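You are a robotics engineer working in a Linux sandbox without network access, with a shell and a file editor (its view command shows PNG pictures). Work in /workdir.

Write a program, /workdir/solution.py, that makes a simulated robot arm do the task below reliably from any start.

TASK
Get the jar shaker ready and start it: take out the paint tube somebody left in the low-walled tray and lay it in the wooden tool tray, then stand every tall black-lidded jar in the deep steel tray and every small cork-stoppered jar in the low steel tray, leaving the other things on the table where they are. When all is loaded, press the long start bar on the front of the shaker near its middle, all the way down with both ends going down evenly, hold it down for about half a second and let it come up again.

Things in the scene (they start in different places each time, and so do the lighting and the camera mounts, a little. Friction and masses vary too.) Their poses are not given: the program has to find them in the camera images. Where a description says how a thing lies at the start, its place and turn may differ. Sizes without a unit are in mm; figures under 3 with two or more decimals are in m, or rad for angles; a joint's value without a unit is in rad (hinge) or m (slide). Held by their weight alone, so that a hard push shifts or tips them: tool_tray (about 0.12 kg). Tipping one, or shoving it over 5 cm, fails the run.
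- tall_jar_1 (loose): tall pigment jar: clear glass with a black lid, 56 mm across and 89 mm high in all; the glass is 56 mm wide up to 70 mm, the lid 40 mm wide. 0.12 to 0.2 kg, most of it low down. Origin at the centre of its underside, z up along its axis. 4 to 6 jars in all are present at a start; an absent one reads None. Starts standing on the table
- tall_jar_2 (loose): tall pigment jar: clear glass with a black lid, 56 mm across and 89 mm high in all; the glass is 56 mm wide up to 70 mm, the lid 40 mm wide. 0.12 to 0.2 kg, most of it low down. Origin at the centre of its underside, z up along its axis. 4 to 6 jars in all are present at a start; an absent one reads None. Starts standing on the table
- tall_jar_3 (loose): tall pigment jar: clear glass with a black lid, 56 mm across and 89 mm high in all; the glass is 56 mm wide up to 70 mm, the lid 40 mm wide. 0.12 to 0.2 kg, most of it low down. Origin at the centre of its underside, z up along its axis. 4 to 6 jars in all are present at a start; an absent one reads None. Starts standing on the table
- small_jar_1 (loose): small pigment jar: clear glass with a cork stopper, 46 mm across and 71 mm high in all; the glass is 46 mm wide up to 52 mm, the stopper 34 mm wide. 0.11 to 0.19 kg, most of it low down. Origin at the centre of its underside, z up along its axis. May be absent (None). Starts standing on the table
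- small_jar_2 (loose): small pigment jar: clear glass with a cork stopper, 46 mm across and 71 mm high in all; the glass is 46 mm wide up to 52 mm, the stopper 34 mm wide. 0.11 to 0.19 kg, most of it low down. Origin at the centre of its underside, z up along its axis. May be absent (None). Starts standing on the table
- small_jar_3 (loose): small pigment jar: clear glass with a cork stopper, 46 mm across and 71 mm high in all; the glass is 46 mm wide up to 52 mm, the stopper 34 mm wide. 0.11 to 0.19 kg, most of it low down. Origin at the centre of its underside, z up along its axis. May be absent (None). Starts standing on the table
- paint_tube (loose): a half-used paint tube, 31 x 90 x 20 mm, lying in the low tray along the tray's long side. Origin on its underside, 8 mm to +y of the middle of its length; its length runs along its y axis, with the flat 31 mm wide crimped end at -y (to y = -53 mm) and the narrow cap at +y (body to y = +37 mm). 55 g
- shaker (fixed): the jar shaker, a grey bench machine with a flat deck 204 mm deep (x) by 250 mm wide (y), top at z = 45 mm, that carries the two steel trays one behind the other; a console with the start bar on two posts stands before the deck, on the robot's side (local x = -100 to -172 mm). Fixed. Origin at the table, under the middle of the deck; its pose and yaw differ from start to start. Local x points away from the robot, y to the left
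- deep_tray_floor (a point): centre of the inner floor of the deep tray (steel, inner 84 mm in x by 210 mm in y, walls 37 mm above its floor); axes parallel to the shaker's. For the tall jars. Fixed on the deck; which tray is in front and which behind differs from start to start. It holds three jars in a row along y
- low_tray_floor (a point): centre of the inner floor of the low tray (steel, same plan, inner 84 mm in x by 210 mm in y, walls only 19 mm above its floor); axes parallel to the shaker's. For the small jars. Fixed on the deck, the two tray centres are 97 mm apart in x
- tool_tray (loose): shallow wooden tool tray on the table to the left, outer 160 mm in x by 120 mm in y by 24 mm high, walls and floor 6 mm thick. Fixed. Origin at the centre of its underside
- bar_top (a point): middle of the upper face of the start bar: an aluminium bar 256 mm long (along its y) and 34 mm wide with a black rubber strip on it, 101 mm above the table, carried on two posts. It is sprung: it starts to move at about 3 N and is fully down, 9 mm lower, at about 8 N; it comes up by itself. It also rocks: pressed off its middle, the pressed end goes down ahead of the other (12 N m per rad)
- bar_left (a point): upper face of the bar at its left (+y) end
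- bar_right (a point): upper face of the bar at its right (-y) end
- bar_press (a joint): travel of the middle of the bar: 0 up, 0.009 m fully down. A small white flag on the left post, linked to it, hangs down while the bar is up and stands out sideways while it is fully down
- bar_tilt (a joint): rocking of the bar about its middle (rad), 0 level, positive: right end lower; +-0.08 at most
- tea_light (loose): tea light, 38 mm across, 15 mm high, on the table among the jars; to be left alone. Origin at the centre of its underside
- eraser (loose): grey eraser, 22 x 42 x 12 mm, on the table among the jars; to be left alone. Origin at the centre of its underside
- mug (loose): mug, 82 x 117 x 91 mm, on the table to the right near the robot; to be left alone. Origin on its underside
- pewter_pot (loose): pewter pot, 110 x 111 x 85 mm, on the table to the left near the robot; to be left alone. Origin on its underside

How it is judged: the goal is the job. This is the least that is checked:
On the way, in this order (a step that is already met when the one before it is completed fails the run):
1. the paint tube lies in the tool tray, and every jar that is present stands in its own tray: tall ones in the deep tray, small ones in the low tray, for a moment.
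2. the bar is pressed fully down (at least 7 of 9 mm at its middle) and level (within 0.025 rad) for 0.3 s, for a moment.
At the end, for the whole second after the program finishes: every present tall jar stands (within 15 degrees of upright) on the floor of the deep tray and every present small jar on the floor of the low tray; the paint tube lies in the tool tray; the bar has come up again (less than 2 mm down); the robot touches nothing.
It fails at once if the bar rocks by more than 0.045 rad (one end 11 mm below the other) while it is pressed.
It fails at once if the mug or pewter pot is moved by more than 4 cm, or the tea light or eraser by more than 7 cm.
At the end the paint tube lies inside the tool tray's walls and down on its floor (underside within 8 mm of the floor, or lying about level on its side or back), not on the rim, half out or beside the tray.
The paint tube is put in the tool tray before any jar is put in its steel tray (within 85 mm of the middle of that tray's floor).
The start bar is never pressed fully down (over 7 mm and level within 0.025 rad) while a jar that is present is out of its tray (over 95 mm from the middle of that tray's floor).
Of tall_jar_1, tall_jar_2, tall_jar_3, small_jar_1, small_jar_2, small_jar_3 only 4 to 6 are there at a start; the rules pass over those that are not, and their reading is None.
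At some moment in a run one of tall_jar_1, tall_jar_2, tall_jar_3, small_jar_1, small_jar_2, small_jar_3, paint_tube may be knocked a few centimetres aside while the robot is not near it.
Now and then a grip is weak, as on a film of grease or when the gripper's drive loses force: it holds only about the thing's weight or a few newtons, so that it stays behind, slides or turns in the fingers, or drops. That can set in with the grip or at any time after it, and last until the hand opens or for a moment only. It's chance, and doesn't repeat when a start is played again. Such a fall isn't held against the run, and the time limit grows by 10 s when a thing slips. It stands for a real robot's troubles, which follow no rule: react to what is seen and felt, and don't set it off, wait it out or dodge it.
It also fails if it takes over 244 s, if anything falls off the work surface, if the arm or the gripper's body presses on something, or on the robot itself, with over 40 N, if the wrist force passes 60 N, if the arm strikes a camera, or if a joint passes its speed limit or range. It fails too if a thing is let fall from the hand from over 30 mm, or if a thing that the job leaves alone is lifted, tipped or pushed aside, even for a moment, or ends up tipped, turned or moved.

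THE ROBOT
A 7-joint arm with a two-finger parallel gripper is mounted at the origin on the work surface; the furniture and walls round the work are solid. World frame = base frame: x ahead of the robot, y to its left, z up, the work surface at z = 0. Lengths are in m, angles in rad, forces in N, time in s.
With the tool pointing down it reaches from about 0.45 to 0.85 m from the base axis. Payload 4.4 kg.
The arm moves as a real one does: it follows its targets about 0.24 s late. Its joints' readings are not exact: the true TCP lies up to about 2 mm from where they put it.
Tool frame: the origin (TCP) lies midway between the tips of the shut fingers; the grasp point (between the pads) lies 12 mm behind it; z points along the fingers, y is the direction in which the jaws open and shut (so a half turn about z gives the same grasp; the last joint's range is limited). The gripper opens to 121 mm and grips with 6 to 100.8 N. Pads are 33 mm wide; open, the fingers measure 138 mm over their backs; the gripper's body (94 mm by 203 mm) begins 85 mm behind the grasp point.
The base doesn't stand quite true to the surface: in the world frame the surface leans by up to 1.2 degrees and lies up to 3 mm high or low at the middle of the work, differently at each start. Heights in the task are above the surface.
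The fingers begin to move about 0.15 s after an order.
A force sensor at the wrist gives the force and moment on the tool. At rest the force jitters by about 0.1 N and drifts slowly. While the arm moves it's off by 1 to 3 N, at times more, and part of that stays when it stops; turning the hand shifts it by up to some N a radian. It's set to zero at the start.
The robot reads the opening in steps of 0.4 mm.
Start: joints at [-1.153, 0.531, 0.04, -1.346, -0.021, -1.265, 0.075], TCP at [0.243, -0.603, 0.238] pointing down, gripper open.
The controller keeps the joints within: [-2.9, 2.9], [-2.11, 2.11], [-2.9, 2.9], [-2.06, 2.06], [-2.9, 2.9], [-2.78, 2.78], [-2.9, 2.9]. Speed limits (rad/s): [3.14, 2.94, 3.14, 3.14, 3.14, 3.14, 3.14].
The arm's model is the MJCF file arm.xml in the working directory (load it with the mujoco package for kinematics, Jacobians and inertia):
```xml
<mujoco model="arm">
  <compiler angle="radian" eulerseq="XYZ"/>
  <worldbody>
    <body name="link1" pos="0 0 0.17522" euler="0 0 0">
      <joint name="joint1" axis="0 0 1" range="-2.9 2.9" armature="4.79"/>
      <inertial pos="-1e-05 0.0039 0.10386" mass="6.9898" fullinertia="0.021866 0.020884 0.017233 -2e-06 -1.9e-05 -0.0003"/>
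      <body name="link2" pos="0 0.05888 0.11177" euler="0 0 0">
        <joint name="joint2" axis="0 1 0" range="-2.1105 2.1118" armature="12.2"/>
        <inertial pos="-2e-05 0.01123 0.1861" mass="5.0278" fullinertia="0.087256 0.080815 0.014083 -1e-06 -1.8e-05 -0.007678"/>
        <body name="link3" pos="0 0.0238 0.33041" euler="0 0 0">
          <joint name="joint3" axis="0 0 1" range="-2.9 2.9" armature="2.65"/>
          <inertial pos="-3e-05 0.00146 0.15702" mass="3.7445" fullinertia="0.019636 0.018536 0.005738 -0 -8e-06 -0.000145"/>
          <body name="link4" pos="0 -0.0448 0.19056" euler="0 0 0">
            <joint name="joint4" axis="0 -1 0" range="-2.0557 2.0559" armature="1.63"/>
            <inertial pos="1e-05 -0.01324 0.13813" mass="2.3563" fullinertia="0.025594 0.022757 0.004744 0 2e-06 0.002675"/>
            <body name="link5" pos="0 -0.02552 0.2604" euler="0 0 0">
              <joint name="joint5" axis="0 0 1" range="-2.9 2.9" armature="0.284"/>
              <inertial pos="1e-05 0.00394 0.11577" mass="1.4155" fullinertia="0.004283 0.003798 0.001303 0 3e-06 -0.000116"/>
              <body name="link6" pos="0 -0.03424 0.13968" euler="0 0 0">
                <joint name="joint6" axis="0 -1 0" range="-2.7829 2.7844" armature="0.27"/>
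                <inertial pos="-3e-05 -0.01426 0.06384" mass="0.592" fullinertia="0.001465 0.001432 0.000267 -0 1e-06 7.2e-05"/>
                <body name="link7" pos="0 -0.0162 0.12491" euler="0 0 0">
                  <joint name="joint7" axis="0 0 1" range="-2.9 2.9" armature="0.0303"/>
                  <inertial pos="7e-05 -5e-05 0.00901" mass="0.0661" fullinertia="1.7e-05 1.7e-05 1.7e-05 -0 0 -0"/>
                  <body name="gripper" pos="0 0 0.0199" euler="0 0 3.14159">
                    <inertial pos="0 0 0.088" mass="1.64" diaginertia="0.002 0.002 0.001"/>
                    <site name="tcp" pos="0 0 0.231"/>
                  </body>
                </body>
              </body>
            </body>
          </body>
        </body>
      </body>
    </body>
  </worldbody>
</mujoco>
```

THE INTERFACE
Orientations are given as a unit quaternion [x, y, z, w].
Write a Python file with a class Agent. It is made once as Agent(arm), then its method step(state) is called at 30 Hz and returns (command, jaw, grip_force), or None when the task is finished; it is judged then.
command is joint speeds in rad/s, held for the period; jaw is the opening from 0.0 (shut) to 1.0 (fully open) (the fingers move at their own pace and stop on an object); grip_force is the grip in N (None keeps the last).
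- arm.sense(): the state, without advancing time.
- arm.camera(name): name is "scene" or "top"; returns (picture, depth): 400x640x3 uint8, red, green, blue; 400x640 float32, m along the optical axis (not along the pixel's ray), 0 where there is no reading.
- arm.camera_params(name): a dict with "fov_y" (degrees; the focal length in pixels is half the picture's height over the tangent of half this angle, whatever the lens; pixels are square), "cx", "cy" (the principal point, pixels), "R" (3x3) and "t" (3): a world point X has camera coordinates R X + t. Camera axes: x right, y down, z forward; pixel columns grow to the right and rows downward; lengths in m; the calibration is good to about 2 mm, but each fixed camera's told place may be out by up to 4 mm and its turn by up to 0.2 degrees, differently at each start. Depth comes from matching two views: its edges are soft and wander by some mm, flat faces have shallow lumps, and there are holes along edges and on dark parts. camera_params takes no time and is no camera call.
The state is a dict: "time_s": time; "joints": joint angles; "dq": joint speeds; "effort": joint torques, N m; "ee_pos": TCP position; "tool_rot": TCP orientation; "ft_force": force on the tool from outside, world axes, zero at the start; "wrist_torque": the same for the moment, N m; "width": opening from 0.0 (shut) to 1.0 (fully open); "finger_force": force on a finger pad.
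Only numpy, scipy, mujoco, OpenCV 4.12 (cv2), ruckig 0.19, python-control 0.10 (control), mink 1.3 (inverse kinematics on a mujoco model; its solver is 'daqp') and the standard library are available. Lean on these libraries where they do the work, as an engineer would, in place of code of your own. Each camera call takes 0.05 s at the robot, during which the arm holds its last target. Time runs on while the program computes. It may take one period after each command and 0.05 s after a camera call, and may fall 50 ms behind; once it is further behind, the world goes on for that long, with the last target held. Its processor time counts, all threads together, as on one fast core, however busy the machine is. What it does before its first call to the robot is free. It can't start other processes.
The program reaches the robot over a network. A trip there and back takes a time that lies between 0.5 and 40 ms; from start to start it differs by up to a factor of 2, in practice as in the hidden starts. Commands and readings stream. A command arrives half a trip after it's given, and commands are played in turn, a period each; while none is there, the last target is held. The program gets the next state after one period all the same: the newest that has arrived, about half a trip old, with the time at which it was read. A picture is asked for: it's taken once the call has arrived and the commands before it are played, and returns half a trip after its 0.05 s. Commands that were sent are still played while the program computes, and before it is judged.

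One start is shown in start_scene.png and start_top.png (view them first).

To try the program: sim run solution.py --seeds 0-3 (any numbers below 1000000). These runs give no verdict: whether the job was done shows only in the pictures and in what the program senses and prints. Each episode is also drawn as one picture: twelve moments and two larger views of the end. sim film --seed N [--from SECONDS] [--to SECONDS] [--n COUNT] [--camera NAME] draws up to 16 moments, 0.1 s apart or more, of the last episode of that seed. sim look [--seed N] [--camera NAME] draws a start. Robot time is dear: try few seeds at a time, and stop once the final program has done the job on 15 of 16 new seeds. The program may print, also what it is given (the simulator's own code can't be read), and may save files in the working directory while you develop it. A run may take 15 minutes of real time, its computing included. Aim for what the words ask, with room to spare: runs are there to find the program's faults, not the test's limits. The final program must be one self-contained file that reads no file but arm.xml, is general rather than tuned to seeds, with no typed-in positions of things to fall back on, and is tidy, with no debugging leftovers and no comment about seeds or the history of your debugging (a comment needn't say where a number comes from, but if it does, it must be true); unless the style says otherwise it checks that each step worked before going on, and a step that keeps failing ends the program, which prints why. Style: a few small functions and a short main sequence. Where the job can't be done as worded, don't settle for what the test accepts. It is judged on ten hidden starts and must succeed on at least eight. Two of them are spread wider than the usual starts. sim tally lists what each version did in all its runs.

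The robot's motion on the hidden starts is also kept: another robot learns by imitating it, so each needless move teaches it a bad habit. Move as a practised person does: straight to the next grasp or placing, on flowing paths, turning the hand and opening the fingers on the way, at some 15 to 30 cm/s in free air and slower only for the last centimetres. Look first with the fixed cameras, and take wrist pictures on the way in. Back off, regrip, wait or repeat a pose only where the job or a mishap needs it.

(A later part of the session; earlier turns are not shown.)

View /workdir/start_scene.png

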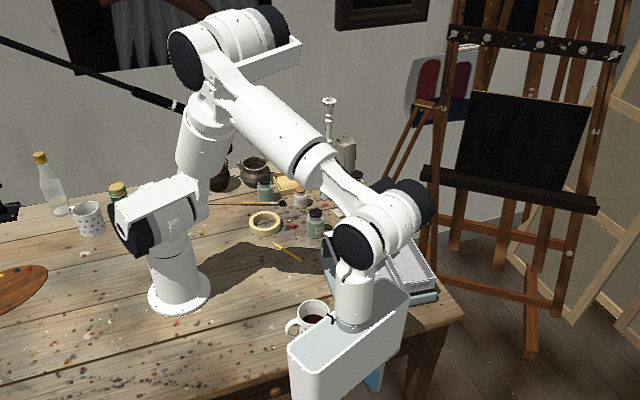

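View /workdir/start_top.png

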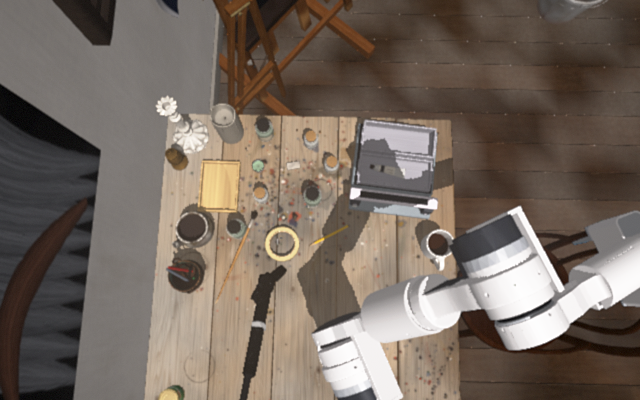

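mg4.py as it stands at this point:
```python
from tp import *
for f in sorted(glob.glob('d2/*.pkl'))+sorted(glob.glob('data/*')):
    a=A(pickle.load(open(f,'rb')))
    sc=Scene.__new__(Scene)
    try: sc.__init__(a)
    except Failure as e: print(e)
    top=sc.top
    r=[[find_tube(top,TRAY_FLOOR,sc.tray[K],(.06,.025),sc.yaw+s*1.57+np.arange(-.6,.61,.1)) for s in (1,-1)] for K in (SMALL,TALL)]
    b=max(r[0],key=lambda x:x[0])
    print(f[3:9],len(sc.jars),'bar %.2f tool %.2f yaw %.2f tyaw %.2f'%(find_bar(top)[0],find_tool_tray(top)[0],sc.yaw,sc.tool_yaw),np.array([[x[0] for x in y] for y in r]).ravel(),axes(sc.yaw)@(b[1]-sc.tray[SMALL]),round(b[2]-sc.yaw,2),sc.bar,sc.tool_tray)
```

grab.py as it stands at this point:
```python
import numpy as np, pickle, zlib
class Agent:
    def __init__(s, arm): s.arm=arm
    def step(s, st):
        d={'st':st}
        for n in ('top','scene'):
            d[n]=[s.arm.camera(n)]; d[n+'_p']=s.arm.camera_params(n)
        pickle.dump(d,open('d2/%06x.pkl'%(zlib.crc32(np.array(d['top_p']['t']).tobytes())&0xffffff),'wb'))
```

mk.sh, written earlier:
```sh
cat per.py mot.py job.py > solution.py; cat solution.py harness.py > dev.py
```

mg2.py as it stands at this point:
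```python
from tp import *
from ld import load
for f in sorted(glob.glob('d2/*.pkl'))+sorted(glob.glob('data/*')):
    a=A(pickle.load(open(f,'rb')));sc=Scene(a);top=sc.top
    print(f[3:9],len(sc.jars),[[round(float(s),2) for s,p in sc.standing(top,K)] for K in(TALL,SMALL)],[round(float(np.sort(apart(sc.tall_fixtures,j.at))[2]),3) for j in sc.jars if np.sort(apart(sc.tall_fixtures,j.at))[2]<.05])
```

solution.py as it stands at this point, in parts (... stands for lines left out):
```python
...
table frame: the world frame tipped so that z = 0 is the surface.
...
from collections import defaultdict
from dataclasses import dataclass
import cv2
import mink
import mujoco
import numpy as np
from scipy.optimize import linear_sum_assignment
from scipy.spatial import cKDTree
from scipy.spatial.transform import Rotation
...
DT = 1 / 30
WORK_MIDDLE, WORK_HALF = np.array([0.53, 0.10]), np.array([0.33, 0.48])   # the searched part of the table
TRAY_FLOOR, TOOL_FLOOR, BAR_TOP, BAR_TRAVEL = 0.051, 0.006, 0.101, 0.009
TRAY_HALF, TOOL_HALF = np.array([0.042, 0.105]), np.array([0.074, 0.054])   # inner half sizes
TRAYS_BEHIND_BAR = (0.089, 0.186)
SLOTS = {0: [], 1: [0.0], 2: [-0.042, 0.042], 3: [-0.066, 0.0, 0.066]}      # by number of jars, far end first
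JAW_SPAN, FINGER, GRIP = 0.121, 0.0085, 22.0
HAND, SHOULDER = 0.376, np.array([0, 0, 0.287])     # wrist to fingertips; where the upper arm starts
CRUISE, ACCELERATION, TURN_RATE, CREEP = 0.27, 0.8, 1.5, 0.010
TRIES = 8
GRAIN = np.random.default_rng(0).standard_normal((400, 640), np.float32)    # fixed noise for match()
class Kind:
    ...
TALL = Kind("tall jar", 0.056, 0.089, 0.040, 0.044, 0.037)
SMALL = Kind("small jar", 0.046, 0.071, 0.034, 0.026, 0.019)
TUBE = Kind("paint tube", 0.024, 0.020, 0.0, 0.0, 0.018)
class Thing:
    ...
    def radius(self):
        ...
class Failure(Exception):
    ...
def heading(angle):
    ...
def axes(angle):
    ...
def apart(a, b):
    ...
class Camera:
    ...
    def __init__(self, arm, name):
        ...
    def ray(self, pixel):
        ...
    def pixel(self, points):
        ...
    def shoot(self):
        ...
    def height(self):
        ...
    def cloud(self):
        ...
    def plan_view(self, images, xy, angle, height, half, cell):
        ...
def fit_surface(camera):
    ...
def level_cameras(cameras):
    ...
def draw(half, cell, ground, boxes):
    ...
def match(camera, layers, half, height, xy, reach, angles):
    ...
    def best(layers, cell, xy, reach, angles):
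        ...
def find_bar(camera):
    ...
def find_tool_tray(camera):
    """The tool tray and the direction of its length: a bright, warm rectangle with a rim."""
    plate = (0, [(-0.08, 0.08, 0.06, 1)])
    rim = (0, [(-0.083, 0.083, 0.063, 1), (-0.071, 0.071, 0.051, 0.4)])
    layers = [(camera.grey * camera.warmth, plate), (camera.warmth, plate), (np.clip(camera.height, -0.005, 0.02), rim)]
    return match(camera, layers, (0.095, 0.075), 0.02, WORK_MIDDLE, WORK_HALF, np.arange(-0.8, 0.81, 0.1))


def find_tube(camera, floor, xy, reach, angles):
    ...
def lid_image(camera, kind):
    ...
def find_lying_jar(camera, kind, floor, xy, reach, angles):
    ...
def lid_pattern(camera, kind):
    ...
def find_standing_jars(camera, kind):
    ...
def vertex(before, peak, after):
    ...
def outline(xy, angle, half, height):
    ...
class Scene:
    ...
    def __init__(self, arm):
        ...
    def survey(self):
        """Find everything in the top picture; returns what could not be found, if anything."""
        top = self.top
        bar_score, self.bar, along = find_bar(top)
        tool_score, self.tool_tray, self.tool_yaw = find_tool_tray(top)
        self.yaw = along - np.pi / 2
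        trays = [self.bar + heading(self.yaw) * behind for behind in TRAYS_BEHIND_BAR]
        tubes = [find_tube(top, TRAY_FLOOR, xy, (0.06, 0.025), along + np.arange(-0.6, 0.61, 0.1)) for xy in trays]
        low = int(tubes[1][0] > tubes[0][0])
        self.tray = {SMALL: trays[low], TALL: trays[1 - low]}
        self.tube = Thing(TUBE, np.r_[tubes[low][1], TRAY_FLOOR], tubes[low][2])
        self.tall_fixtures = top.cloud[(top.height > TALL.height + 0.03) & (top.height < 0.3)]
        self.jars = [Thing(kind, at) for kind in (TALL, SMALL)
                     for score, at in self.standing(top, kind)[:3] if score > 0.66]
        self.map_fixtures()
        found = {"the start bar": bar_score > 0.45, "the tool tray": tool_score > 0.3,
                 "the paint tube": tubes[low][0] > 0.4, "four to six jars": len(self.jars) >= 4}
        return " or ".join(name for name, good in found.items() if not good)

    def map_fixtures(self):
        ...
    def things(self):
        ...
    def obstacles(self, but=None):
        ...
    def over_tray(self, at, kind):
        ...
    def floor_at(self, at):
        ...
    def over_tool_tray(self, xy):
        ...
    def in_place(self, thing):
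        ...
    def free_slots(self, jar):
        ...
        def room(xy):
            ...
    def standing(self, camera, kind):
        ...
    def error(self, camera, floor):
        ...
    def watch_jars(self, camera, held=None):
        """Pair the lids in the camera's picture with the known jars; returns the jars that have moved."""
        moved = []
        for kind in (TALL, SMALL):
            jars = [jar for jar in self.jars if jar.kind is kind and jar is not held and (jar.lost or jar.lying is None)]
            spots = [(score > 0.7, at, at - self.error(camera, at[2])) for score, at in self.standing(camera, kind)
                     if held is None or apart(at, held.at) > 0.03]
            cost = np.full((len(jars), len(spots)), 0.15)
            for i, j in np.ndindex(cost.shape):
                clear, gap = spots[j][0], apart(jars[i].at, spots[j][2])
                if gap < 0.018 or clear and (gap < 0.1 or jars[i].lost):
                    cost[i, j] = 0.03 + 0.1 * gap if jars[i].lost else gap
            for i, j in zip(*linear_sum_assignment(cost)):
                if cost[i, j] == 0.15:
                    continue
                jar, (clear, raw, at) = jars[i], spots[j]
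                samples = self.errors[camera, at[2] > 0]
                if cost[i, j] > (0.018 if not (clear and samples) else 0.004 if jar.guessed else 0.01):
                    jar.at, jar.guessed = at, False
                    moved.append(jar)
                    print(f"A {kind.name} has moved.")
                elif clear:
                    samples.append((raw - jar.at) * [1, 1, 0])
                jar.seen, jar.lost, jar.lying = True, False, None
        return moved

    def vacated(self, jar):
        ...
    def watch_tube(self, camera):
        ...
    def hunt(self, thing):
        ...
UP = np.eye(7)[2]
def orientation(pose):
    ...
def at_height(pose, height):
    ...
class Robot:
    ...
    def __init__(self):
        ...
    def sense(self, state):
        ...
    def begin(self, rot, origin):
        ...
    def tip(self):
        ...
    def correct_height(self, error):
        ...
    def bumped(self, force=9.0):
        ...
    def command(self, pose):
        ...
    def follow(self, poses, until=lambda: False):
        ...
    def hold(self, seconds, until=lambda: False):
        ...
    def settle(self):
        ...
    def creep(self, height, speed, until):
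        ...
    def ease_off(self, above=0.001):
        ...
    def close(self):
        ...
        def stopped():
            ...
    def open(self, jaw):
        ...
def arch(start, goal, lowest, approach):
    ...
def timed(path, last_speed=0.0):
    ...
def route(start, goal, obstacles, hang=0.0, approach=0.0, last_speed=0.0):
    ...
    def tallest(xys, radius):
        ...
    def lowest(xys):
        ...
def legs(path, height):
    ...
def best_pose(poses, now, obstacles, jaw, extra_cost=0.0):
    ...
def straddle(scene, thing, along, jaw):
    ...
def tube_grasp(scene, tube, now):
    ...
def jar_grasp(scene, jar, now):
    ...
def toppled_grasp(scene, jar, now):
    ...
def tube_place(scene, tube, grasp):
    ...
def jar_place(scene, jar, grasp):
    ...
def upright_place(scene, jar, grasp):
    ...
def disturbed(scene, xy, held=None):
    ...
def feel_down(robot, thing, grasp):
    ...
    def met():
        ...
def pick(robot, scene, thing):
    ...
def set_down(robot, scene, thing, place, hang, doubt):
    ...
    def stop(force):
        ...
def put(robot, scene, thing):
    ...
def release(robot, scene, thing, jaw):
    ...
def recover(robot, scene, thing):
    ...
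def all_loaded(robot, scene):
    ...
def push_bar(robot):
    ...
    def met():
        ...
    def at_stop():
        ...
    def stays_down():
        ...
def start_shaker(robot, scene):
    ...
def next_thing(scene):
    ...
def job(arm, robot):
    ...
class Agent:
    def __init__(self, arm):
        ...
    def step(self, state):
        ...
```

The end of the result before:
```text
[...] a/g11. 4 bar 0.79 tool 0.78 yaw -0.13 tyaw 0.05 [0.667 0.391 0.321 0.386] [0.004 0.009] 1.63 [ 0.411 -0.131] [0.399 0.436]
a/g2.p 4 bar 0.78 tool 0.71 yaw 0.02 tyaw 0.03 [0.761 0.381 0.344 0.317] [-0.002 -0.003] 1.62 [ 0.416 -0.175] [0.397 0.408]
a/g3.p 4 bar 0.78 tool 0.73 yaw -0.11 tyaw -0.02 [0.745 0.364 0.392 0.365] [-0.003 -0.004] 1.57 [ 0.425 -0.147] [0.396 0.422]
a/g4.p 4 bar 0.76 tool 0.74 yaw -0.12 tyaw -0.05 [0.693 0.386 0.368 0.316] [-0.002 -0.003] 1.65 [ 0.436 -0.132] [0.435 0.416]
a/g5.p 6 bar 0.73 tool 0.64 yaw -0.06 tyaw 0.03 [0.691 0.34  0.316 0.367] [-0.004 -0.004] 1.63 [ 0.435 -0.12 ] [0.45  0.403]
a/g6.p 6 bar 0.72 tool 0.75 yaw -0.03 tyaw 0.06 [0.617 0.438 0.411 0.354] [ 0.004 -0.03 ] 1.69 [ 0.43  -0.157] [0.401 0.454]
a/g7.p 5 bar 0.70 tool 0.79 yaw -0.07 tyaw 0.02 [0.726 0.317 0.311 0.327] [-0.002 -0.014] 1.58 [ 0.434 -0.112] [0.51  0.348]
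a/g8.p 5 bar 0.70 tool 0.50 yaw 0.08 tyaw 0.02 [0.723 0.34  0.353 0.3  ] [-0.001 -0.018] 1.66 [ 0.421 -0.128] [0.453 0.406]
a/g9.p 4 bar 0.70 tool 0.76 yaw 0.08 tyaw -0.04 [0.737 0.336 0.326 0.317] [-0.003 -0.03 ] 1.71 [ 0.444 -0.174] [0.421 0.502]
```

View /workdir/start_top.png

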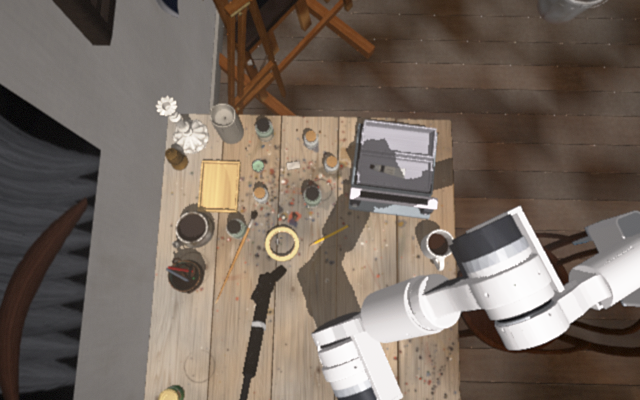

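```bash
cd /workdir && python - <<'E'
s=open('solution.py').read()
s=s.replace("""        tubes = [find_tube(top, TRAY_FLOOR, xy, (0.06, 0.025), along + np.arange(-0.6, 0.61, 0.1)) for xy in trays]
""","""        either_way = np.add.outer([along, along - np.pi], np.arange(-0.6, 0.61, 0.1)).ravel()
        tubes = [find_tube(top, TRAY_FLOOR, xy, (0.06, 0.025), either_way) for xy in trays]
""")
s=s.replace("WORK_MIDDLE, WORK_HALF, np.arange(-0.8, 0.81, 0.1))","WORK_MIDDLE, WORK_HALF.max(), np.arange(-0.8, 2.35, 0.1))")
open('solution.py','w').write(s)
E
time python mg4.py | cut -c1-50,80-200; for s in $(seq 300 359); do p=$(sim look --seed $s --camera top | sed 's/picture: //'); cp $p /tmp/l_$s.png; done; python - <<'E'
import cv2,numpy as np
for k in range(2):
    ims=[cv2.imread(f'/tmp/l_{s}.png')[100:300,150:470] for s in range(300+30*k,330+30*k)]
    for i,im in enumerate(ims): cv2.putText(im,str(300+30*k+i),(2,12),0,.45,(0,255,255))
    cv2.imwrite(f'pics/m{k}.png',np.vstack([np.hstack(ims[r*5:r*5+5]) for r in range(6)]))
E
```

```text
15bcbc 5 bar 0.80 tool 0.77 yaw -0.13 tyaw 0.08 [02 0.028] 1.64 [ 0.418 -0.103] [0.507 0.394]
167eaf 4 bar 0.73 tool 0.70 yaw -0.04 tyaw 0.04 [01 0.02 ] 1.53 [ 0.439 -0.139] [0.51  0.325]
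24fe03 6 bar 0.73 tool 0.79 yaw 0.04 tyaw 0.04 [0.1 -0.024] 1.52 [ 0.416 -0.182] [0.417 0.443]
28c35a 6 bar 0.60 tool 0.82 yaw -0.07 tyaw 0.04 [002  0.025] -1.46 [ 0.436 -0.146] [0.453 0.422]
294b86 4 bar 0.72 tool 0.82 yaw 0.03 tyaw -0.05 [001 -0.013] 1.56 [ 0.419 -0.176] [0.42  0.502]
441021 4 bar 0.60 tool 0.79 yaw -0.03 tyaw -0.03 [002  0.021] 1.51 [ 0.43  -0.148] [0.471 0.386]
46c00c 5 bar 0.80 tool 0.72 yaw 0.06 tyaw -0.06 [001 -0.027] 1.67 [ 0.434 -0.163] [0.424 0.436]
4f8de5 5 bar 0.75 tool 0.81 yaw 0.11 tyaw -0.02 [02 0.028] 1.73 [ 0.415 -0.184] [0.381 0.406]
510f6f 4 bar 0.67 tool 0.82 yaw -0.09 tyaw 0.04 [01 0.02 ] 1.71 [ 0.437 -0.164] [0.419 0.51 ]
5769bb 4 bar 0.74 tool 0.71 yaw 0.02 tyaw 0.03 [0. 0.   ] 1.65 [ 0.442 -0.164] [0.5   0.406]
615e0b 6 bar 0.72 tool 0.82 yaw 0.11 tyaw -0.04 [009 -0.025] 1.51 [ 0.424 -0.185] [0.404 0.505]
797763 6 bar 0.76 tool 0.69 yaw -0.06 tyaw 0.02 [0  0.018] 1.72 [ 0.422 -0.133] [0.518 0.417]
8a6c99 5 bar 0.67 tool 0.72 yaw -0.10 tyaw -0.04 [001 -0.018] 1.53 [ 0.443 -0.116] [0.497 0.38 ]
8fa415 6 bar 0.77 tool 0.80 yaw -0.05 tyaw -0.01 [02 0.012] 1.69 [ 0.426 -0.127] [0.476 0.393]
a124cc 6 bar 0.74 tool 0.74 yaw -0.01 tyaw -0.00 [004  0.029] 1.51 [ 0.438 -0.182] [0.483 0.391]
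aaa1c7 5 bar 0.69 tool 0.85 yaw -0.10 tyaw 0.05 [0    0.016] 1.53 [ 0.433 -0.122] [0.387 0.492]
ab431d 5 bar 0.75 tool 0.80 yaw -0.08 tyaw 0.05 [02 0.012] 1.58 [ 0.436 -0.108] [0.394 0.457]
ab7933 4 bar 0.77 tool 0.74 yaw 0.12 tyaw 0.01 [0.2  0.028] 1.53 [ 0.417 -0.139] [0.477 0.407]
b415df 5 bar 0.76 tool 0.77 yaw 0.09 tyaw 0.06 [0.4 -0.002] 1.57 [ 0.432 -0.157] [0.438 0.414]
b4ed6c 5 bar 0.75 tool 0.71 yaw 0.07 tyaw -0.07 [001  0.029] 1.68 [ 0.441 -0.139] [0.453 0.428]
bac3a5 6 bar 0.76 tool 0.79 yaw 0.13 tyaw -0.00 [003 -0.024] 1.53 [ 0.416 -0.138] [0.423 0.393]
bc8662 4 bar 0.73 tool 0.63 yaw 0.10 tyaw 0.07 [0.1 -0.004] 1.56 [ 0.423 -0.173] [0.481 0.413]
c3c78a 5 bar 0.75 tool 0.79 yaw -0.04 tyaw -0.00 [001 -0.029] 1.61 [ 0.435 -0.167] [0.506 0.402]
cb5403 4 bar 0.81 tool 0.76 yaw -0.00 tyaw 0.01 [003 -0.017] 1.59 [ 0.434 -0.109] [0.405 0.503]
e1127d 5 bar 0.75 tool 0.79 yaw -0.08 tyaw -0.07 [001  0.008] 1.62 [ 0.433 -0.163] [0.439 0.407]
e11a56 4 bar 0.79 tool 0.56 yaw 0.06 tyaw 0.08 [0.3  0.003] 1.62 [ 0.428 -0.185] [0.509 0.409]
e2d96a 5 bar 0.73 tool 0.79 yaw 0.04 tyaw -0.06 [001 -0.009] 1.63 [ 0.436 -0.191] [0.385 0.47 ]
ece769 4 bar 0.79 tool 0.85 yaw -0.00 tyaw 0.03 [0   -0.026] 1.63 [ 0.433 -0.15 ] [0.397 0.499]
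f0e768 6 bar 0.76 tool 0.60 yaw -0.09 tyaw 0.03 [001 -0.016] 1.53 [ 0.435 -0.14 ] [0.506 0.309]
f5bef3 4 bar 0.63 tool 0.80 yaw -0.13 tyaw 0.05 [001  0.009] 1.67 [ 0.437 -0.131] [0.42 0.39]
ff0cff 4 bar 0.77 tool 0.84 yaw 0.02 tyaw 0.02 [0. 0.027] 1.6 [ 0.428 -0.171] [0.416 0.47 ]
a/g0.p 4 bar 0.79 tool 0.76 yaw -0.14 tyaw -0.03 [003  0.022] 1.64 [ 0.435 -0.147] [0.485 0.411]
a/g1.p 6 bar 0.82 tool 0.80 yaw 0.13 tyaw -0.05 [0  -0.01] 1.57 [ 0.426 -0.13 ] [0.401 0.48 ]
a/g10. 5 bar 0.76 tool 0.76 yaw -0.10 tyaw -0.06 [003  0.006] 1.61 [ 0.442 -0.155] [0.511 0.368]
a/g11. 4 bar 0.79 tool 0.78 yaw -0.13 tyaw 0.05 [04 0.009] 1.63 [ 0.411 -0.131] [0.399 0.436]
a/g2.p 4 bar 0.78 tool 0.71 yaw 0.02 tyaw 0.03 [0.2 -0.003] 1.62 [ 0.416 -0.175] [0.397 0.408]
a/g3.p 4 bar 0.78 tool 0.73 yaw -0.11 tyaw -0.02 [003 -0.004] 1.57 [ 0.425 -0.147] [0.396 0.422]
a/g4.p 4 bar 0.76 tool 0.74 yaw -0.12 tyaw -0.05 [002 -0.003] 1.65 [ 0.436 -0.132] [0.435 0.416]
a/g5.p 6 bar 0.73 tool 0.64 yaw -0.06 tyaw 0.03 [004 -0.004] 1.63 [ 0.435 -0.12 ] [0.45  0.403]
a/g6.p 6 bar 0.72 tool 0.75 yaw -0.03 tyaw 0.06 [004 -0.03 ] 1.69 [ 0.43  -0.157] [0.401 0.454]
a/g7.p 5 bar 0.70 tool 0.79 yaw -0.07 tyaw 0.02 [002 -0.014] 1.58 [ 0.434 -0.112] [0.51  0.348]
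a/g8.p 5 bar 0.70 tool 0.50 yaw 0.08 tyaw 0.02 [0.1 -0.018] 1.66 [ 0.421 -0.128] [0.453 0.406]
a/g9.p 4 bar 0.70 tool 0.76 yaw 0.08 tyaw -0.04 [003 -0.03 ] 1.71 [ 0.444 -0.174] [0.421 0.502]

real	1m39.692s
user	1m38.693s
sys	0m1.477s
```

View /workdir/pics/m0.png

View /workdir/pics/m1.png

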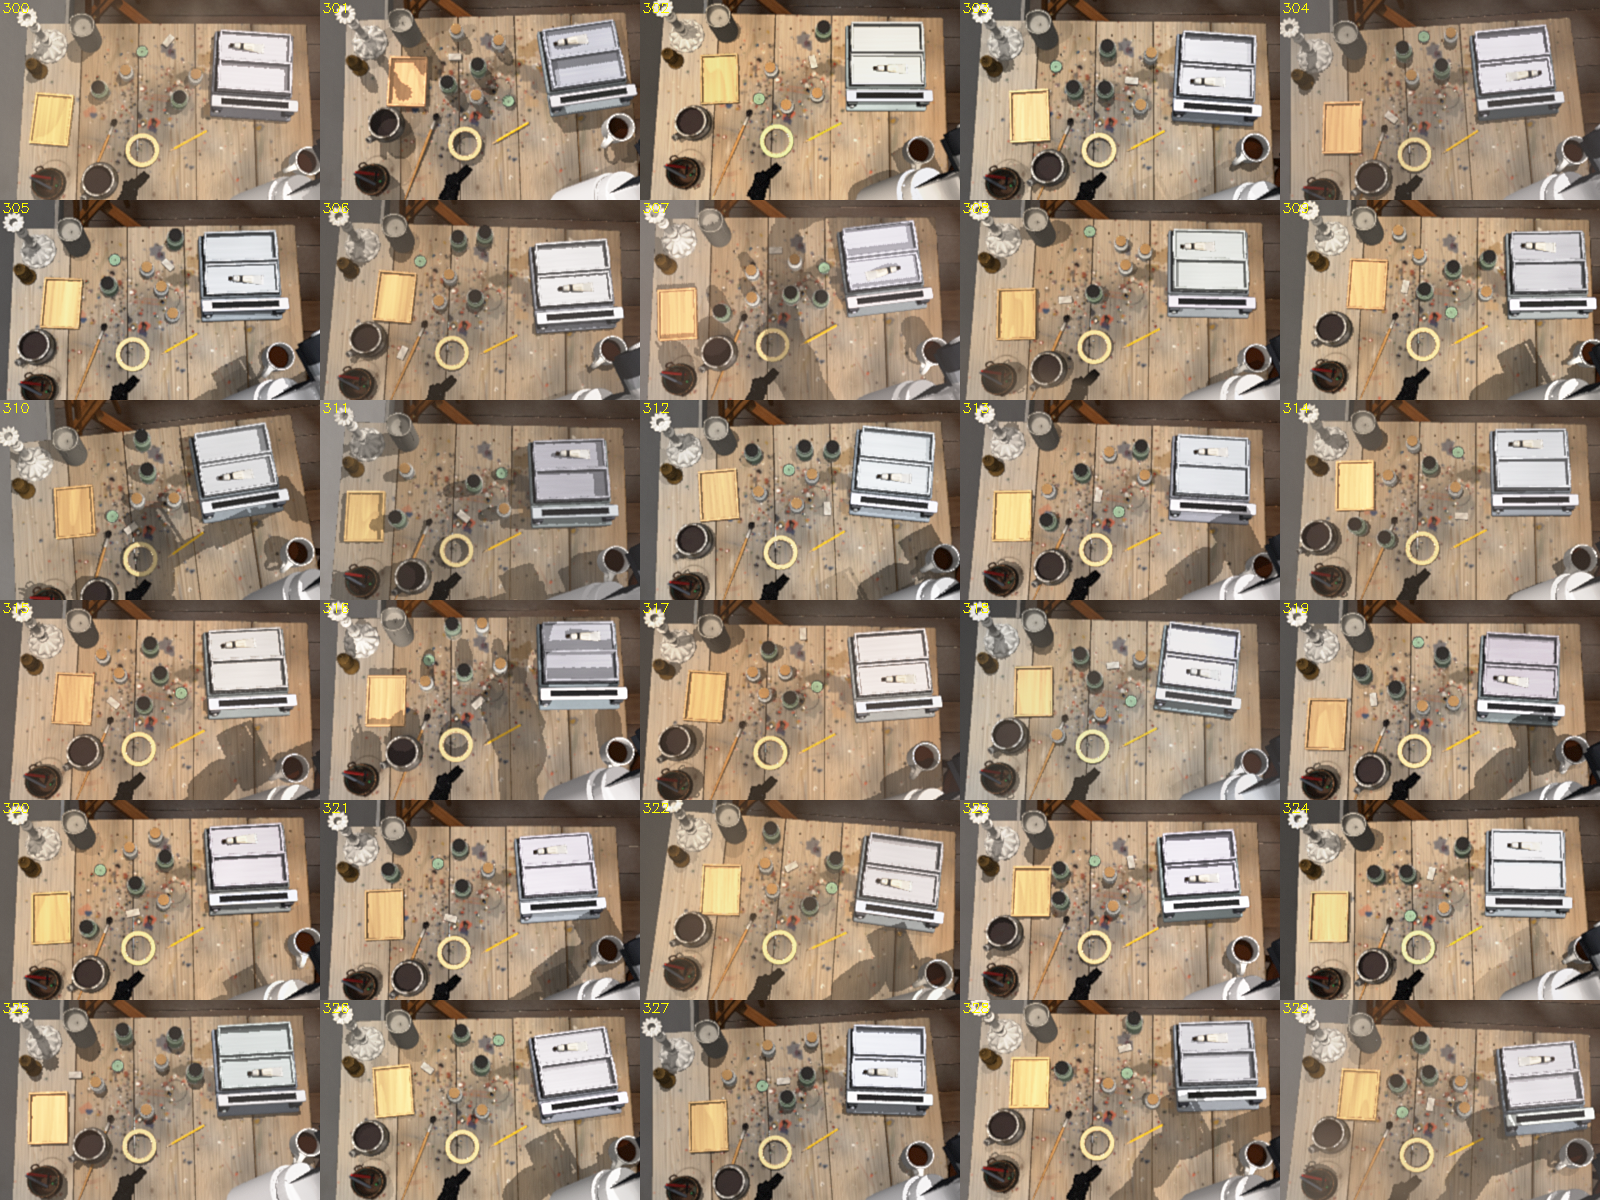

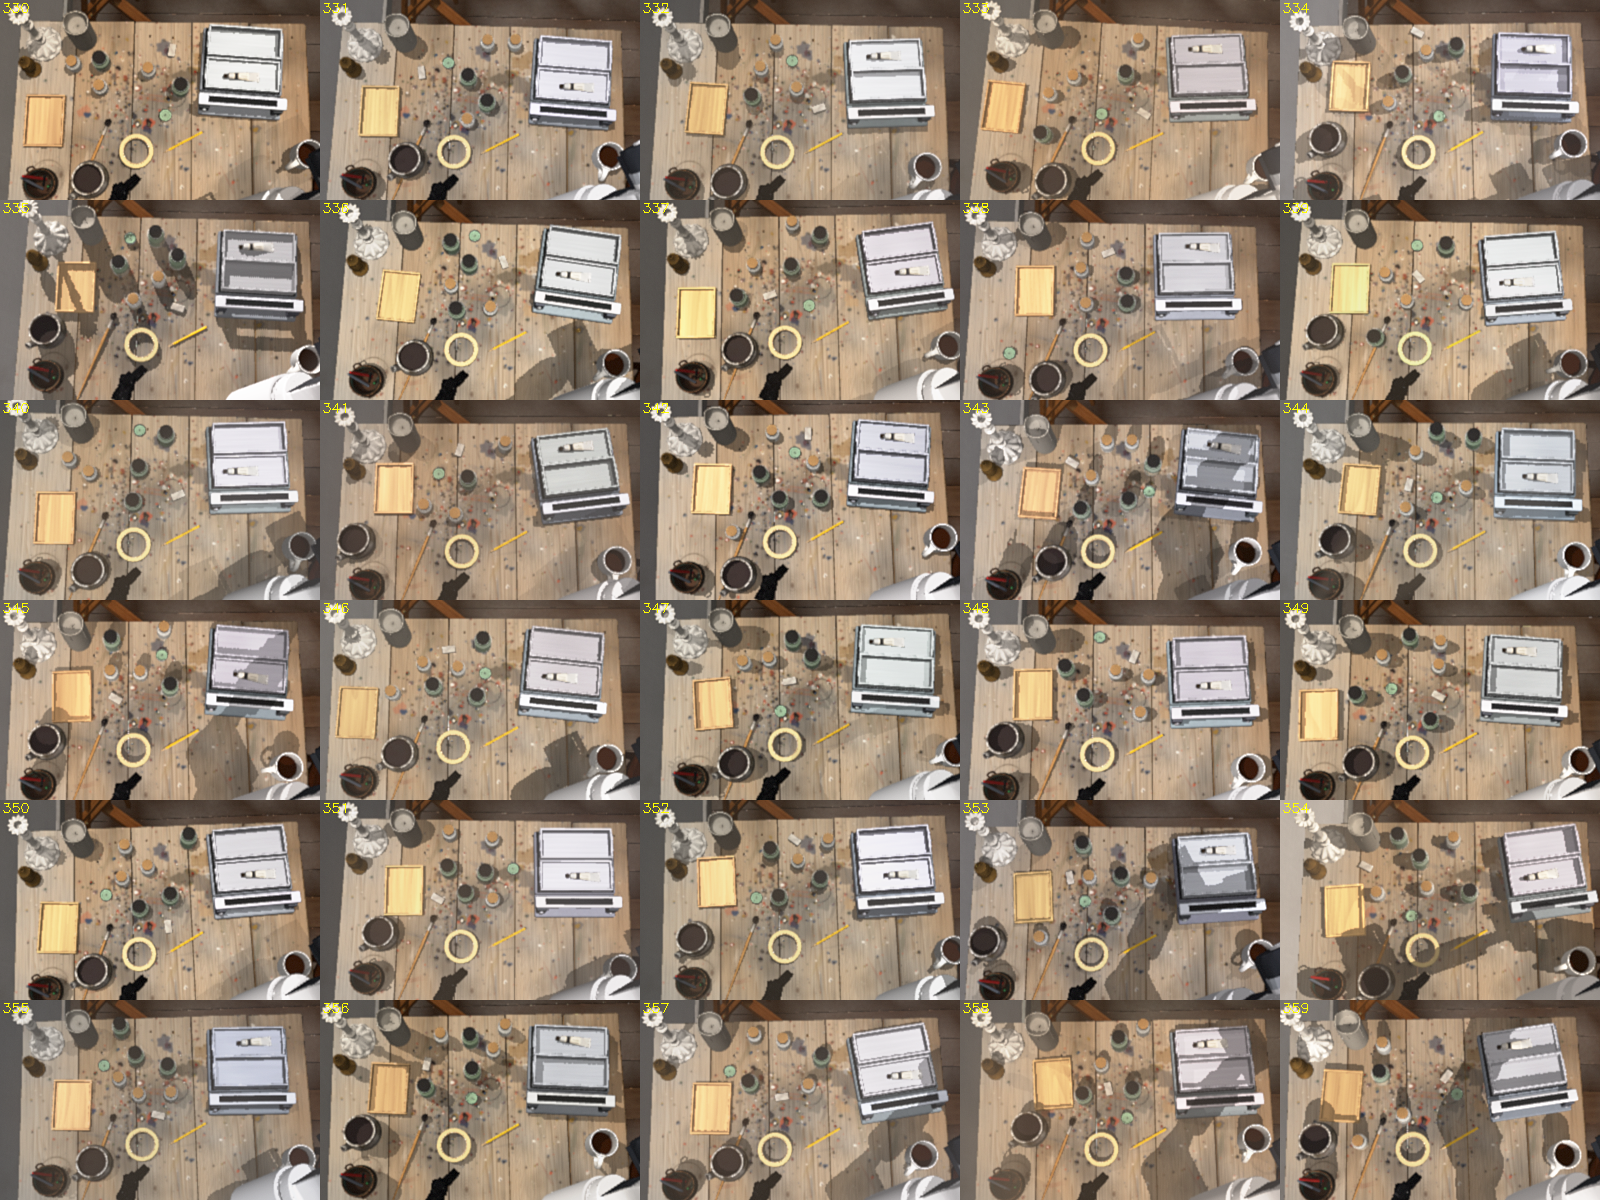

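```bash
cd /workdir && mkdir -p d3 && sed -i "s#'d2/#'d3/#" grab.py && sim run grab.py --seeds 301,304,307,316,329,335,343,345,353,354,359 | grep -c ran; sed -i "s#sorted(glob.glob('d2/\*.pkl'))+sorted(glob.glob('data/\*'))#sorted(glob.glob(sys.argv[1]))#" mg4.py mg2.py; python mg4.py 'd3/*'; python mg2.py 'd3/*'
```

```text
11
015298 4 bar 0.81 tool 0.77 yaw 0.13 tyaw -0.07 [0.728 0.337 0.409 0.358] [-0.004  0.022] 1.53 [ 0.424 -0.156] [0.468 0.419]
079ee6 5 bar 0.70 tool 0.78 yaw -0.00 tyaw -0.01 [0.784 0.352 0.337 0.404] [ 0.001 -0.015] 1.53 [ 0.44  -0.181] [0.439 0.419]
0c1ca2 6 bar 0.68 tool 0.77 yaw 0.13 tyaw 0.07 [0.74  0.407 0.371 0.42 ] [0.001 0.017] 1.57 [ 0.426 -0.194] [0.421 0.441]
1384f9 5 bar 0.72 tool 0.77 yaw 0.14 tyaw -0.01 [0.393 0.736 0.328 0.301] [-0.003  0.006] -1.59 [ 0.418 -0.187] [0.477 0.387]
400ba3 5 bar 0.69 tool 0.75 yaw -0.09 tyaw 0.03 [0.653 0.417 0.346 0.432] [-0.003 -0.005] 1.51 [ 0.435 -0.143] [0.474 0.392]
5626ba 5 bar 0.72 tool 0.76 yaw -0.04 tyaw 0.02 [0.672 0.394 0.413 0.368] [0.    0.009] 1.71 [ 0.424 -0.154] [0.479 0.407]
5d0228 6 bar 0.67 tool 0.81 yaw -0.11 tyaw -0.07 [0.666 0.403 0.335 0.284] [-0.   -0.01] 1.54 [ 0.429 -0.163] [0.478 0.384]
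7d621b 6 bar 0.78 tool 0.83 yaw 0.11 tyaw 0.05 [0.417 0.654 0.369 0.345] [-0.003 -0.   ] -1.41 [ 0.434 -0.147] [0.401 0.502]
d54ddd 4 bar 0.76 tool 0.81 yaw 0.04 tyaw -0.04 [0.24 0.59 0.33 0.33] [ 0.002 -0.027] -1.63 [ 0.428 -0.123] [0.397 0.423]
eef2ca 5 bar 0.73 tool 0.70 yaw 0.12 tyaw -0.05 [0.73  0.37  0.324 0.345] [0.003 0.03 ] 1.73 [ 0.422 -0.192] [0.499 0.373]
f24a55 6 bar 0.63 tool 0.84 yaw 0.06 tyaw 0.07 [0.75  0.387 0.315 0.273] [-0.003 -0.013] 1.54 [ 0.435 -0.189] [0.48  0.387]
015298 4 [[0.91], [0.96, 0.93, 0.9]] []
079ee6 5 [[0.97, 0.96], [0.96, 0.94, 0.91]] []
0c1ca2 6 [[0.93, 0.92, 0.91], [0.94, 0.93, 0.86]] []
1384f9 5 [[0.94, 0.93, 0.92], [0.96, 0.94, 0.59]] []
400ba3 5 [[0.95, 0.88], [0.93, 0.92, 0.89]] []
5626ba 5 [[0.93, 0.89, 0.87], [0.94, 0.93]] []
5d0228 6 [[0.95, 0.95, 0.94], [0.96, 0.95, 0.89]] []
7d621b 6 [[0.97, 0.96, 0.95], [0.96, 0.93, 0.89]] []
d54ddd 4 [[0.94, 0.93], [0.94, 0.92, 0.53]] []
eef2ca 5 [[0.94, 0.92], [0.94, 0.93, 0.91]] []
f24a55 6 [[0.93, 0.92, 0.9], [0.96, 0.92, 0.88]] []
```

```bash
cd /workdir && sim run solution.py --seeds 203-206
```

View /workdir/pics/film_65_201.png

View /workdir/pics/film_65_202.png

```text
seed 203: ran (64.18 s, 0.82 s of it while the program computed)
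  peaks (forces smoothed over 0.04 s; joint_speed as a share of its limit): {'wrist_N': 22.9, 'joint_speed': 0.41}
  printed:
    The tube is in the tool tray, 6 jars are loaded and the bar has been pressed.
seed 204: ran (47.98 s, 0.76 s of it while the program computed)
  peaks (forces smoothed over 0.04 s; joint_speed as a share of its limit): {'wrist_N': 20.28, 'joint_speed': 0.46}
  printed:
    A small jar has moved.
    A tall jar has moved.
    The tube is in the tool tray, 4 jars are loaded and the bar has been pressed.
seed 205: ran (67.72 s, 0.75 s of it while the program computed)
  peaks (forces smoothed over 0.04 s; joint_speed as a share of its limit): {'wrist_N': 22.99, 'joint_speed': 0.43}
  printed:
    A tall jar has moved.
    The tube is in the tool tray, 6 jars are loaded and the bar has been pressed.
seed 206: ran (52.53 s, 0.76 s of it while the program computed)
  peaks (forces smoothed over 0.04 s; joint_speed as a share of its limit): {'wrist_N': 19.85, 'joint_speed': 0.4}
  printed:
    The tube is in the tool tray, 4 jars are loaded and the bar has been pressed.
seed 203 drawn, picture: /workdir/pics/film_81_203.png
seed 204 drawn, picture: /workdir/pics/film_81_204.png
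seed 205 drawn, picture: /workdir/pics/film_81_205.png
seed 206 drawn, picture: /workdir/pics/film_81_206.png
4 run
```

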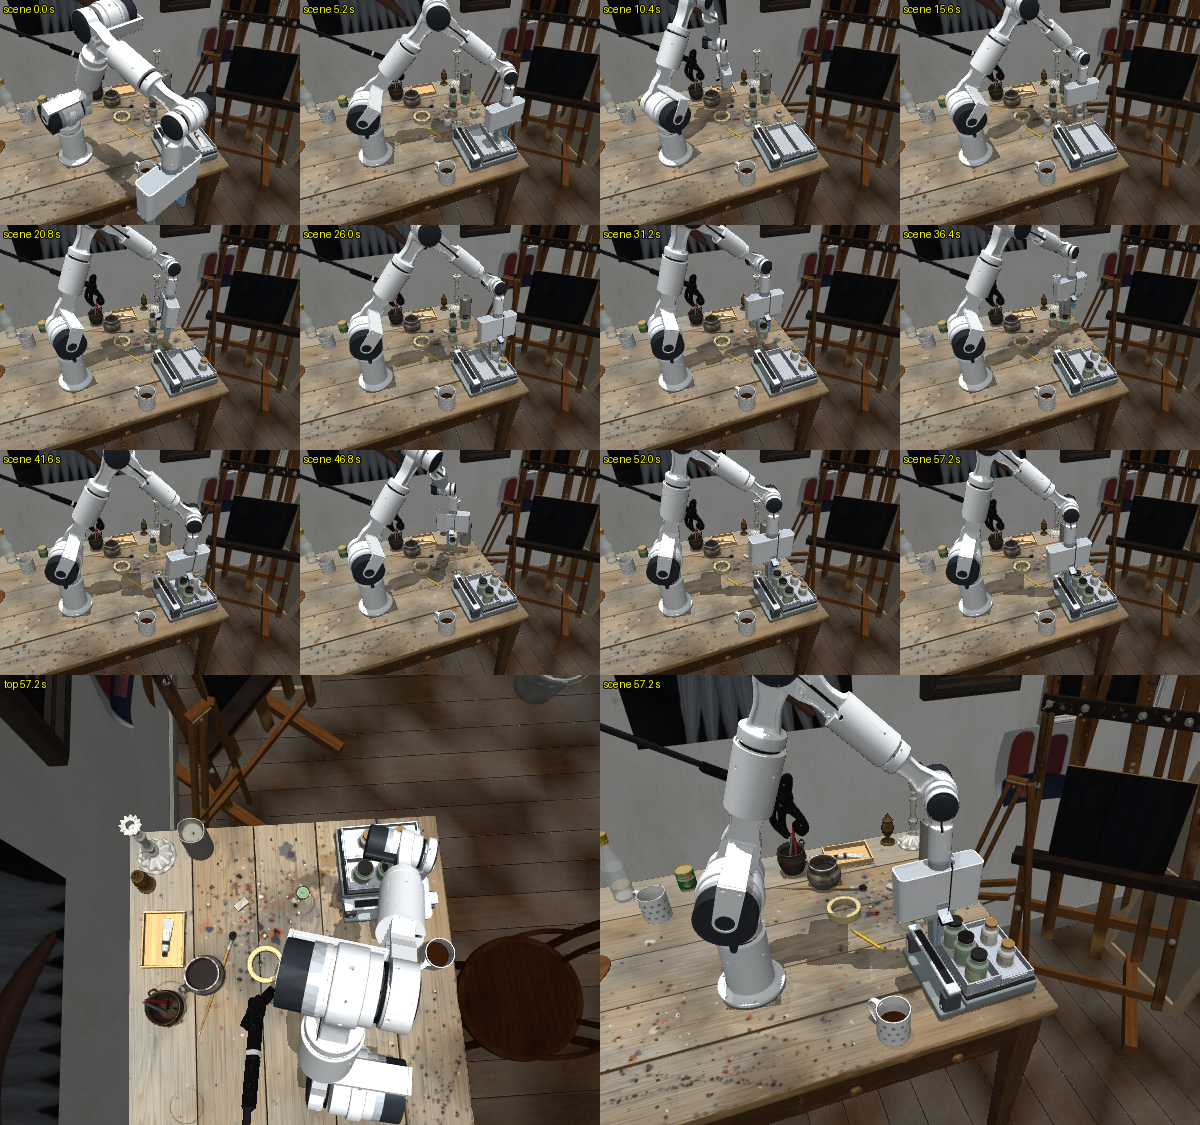

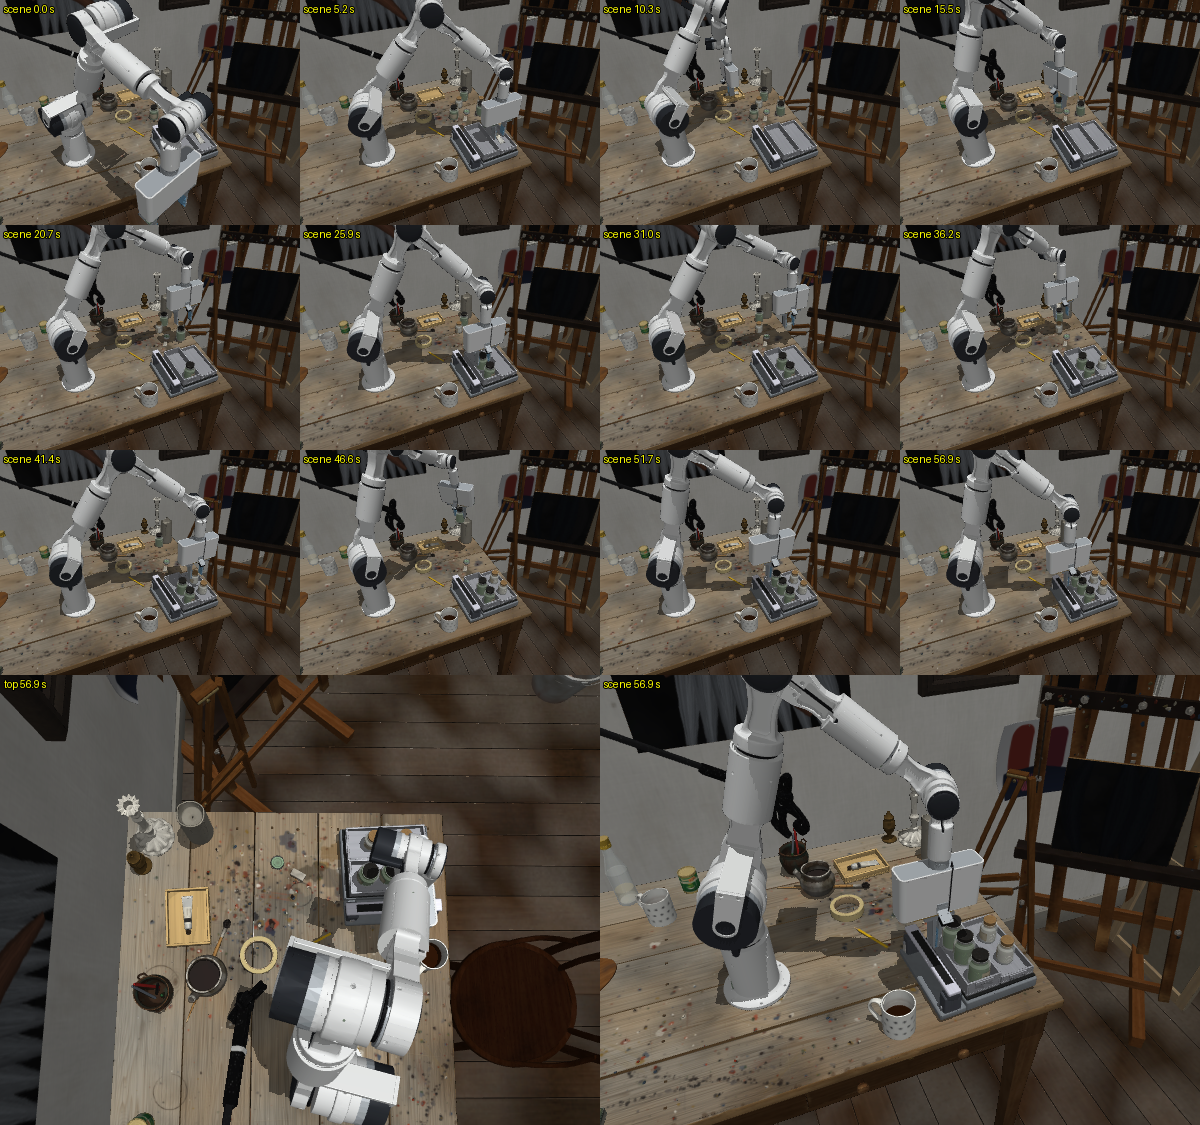

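```bash
cd /workdir && cat mk.sh sh.py; sh mk.sh; sed -i 's/^AUDIT=True/AUDIT=False/; s/print(f"A {kind.name} has moved.")/print(f"A {kind.name} has moved.", camera.name, old, at, clear, cost[i,j], len(samples), self.error(camera,at[2]))/; s/^                jar, (clear, raw, at) = jars\[i\], spots\[j\]/&; old=jar.at/' dev.py; sim run dev.py --seeds 204
```

```bash
cd /workdir && cat > ends.py <<'E'
import cv2,sys,numpy as np
rows=[]
for f in sys.argv[1:]:
    im=cv2.imread(f); t=im[780:1060,90:500]; s=im[780:1060,760:1090]
    r=cv2.resize(np.hstack([t,s]),None,fx=1.1,fy=1.1); cv2.putText(r,f[-12:-4],(4,16),0,.6,(0,255,255),2); rows.append(r)
if len(rows)%2: rows.append(rows[0]*0)
cv2.imwrite('pics/ends.png',np.vstack([np.hstack(rows[i:i+2]) for i in range(0,len(rows),2)]))
E
python ends.py pics/film_81_20[3-6].png
```

View /workdir/pics/ends.png

```text
cat solution.py harness.py > dev.py
from ld import load
import sys,cv2,numpy as np
ims=[]
for a in sys.argv[1:]:
    n,t,*c=a.split(':');c=c[0] if c else 'scene';log,pics,P=load(f'runs/{n}.pk')
    p=min([p for p in pics if p[1]==c],key=lambda p:abs(p[0]-float(t)))
    im=p[2][0][110:310,240:460,::-1] if c=='scene' else p[2][0][80:300,170:470,::-1]
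    im=cv2.resize(im,(528,480 ),interpolation=cv2.INTER_CUBIC);cv2.putText(im,'%s %.1f'%(n,p[0]),(5,20),0,.6,(0,255,255),2);ims.append(im)
while len(ims)%3:ims.append(ims[0]*0)
cv2.imwrite('pics/s.png',np.vstack([np.hstack(ims[i:i+3]) for i in range(0,len(ims),3)]))
seed 204: ran (47.99 s, 0.68 s of it while the program computed)
  peaks (forces smoothed over 0.04 s; joint_speed as a share of its limit): {'wrist_N': 20.05, 'joint_speed': 0.46}
  printed:
    LOG runs/08ddc3.pk
    35.6 A small jar has moved. scene [ 0.521 -0.128  0.051] [ 0.526 -0.118  0.051] True 0.010835430936702216 2 [ 0.002 -0.006  0.   ]
    41.1 A tall jar has moved. top [ 0.618 -0.135  0.051] [ 0.625 -0.147  0.051] True 0.013513858614668169 1 [ 0.005 -0.005  0.   ]
    46.7 The tube is in the tool tray, 4 jars are loaded and the bar has been pressed.
    46.7 FINISHED
seed 204 drawn, picture: /workdir/pics/film_82_204.png
1 run
```

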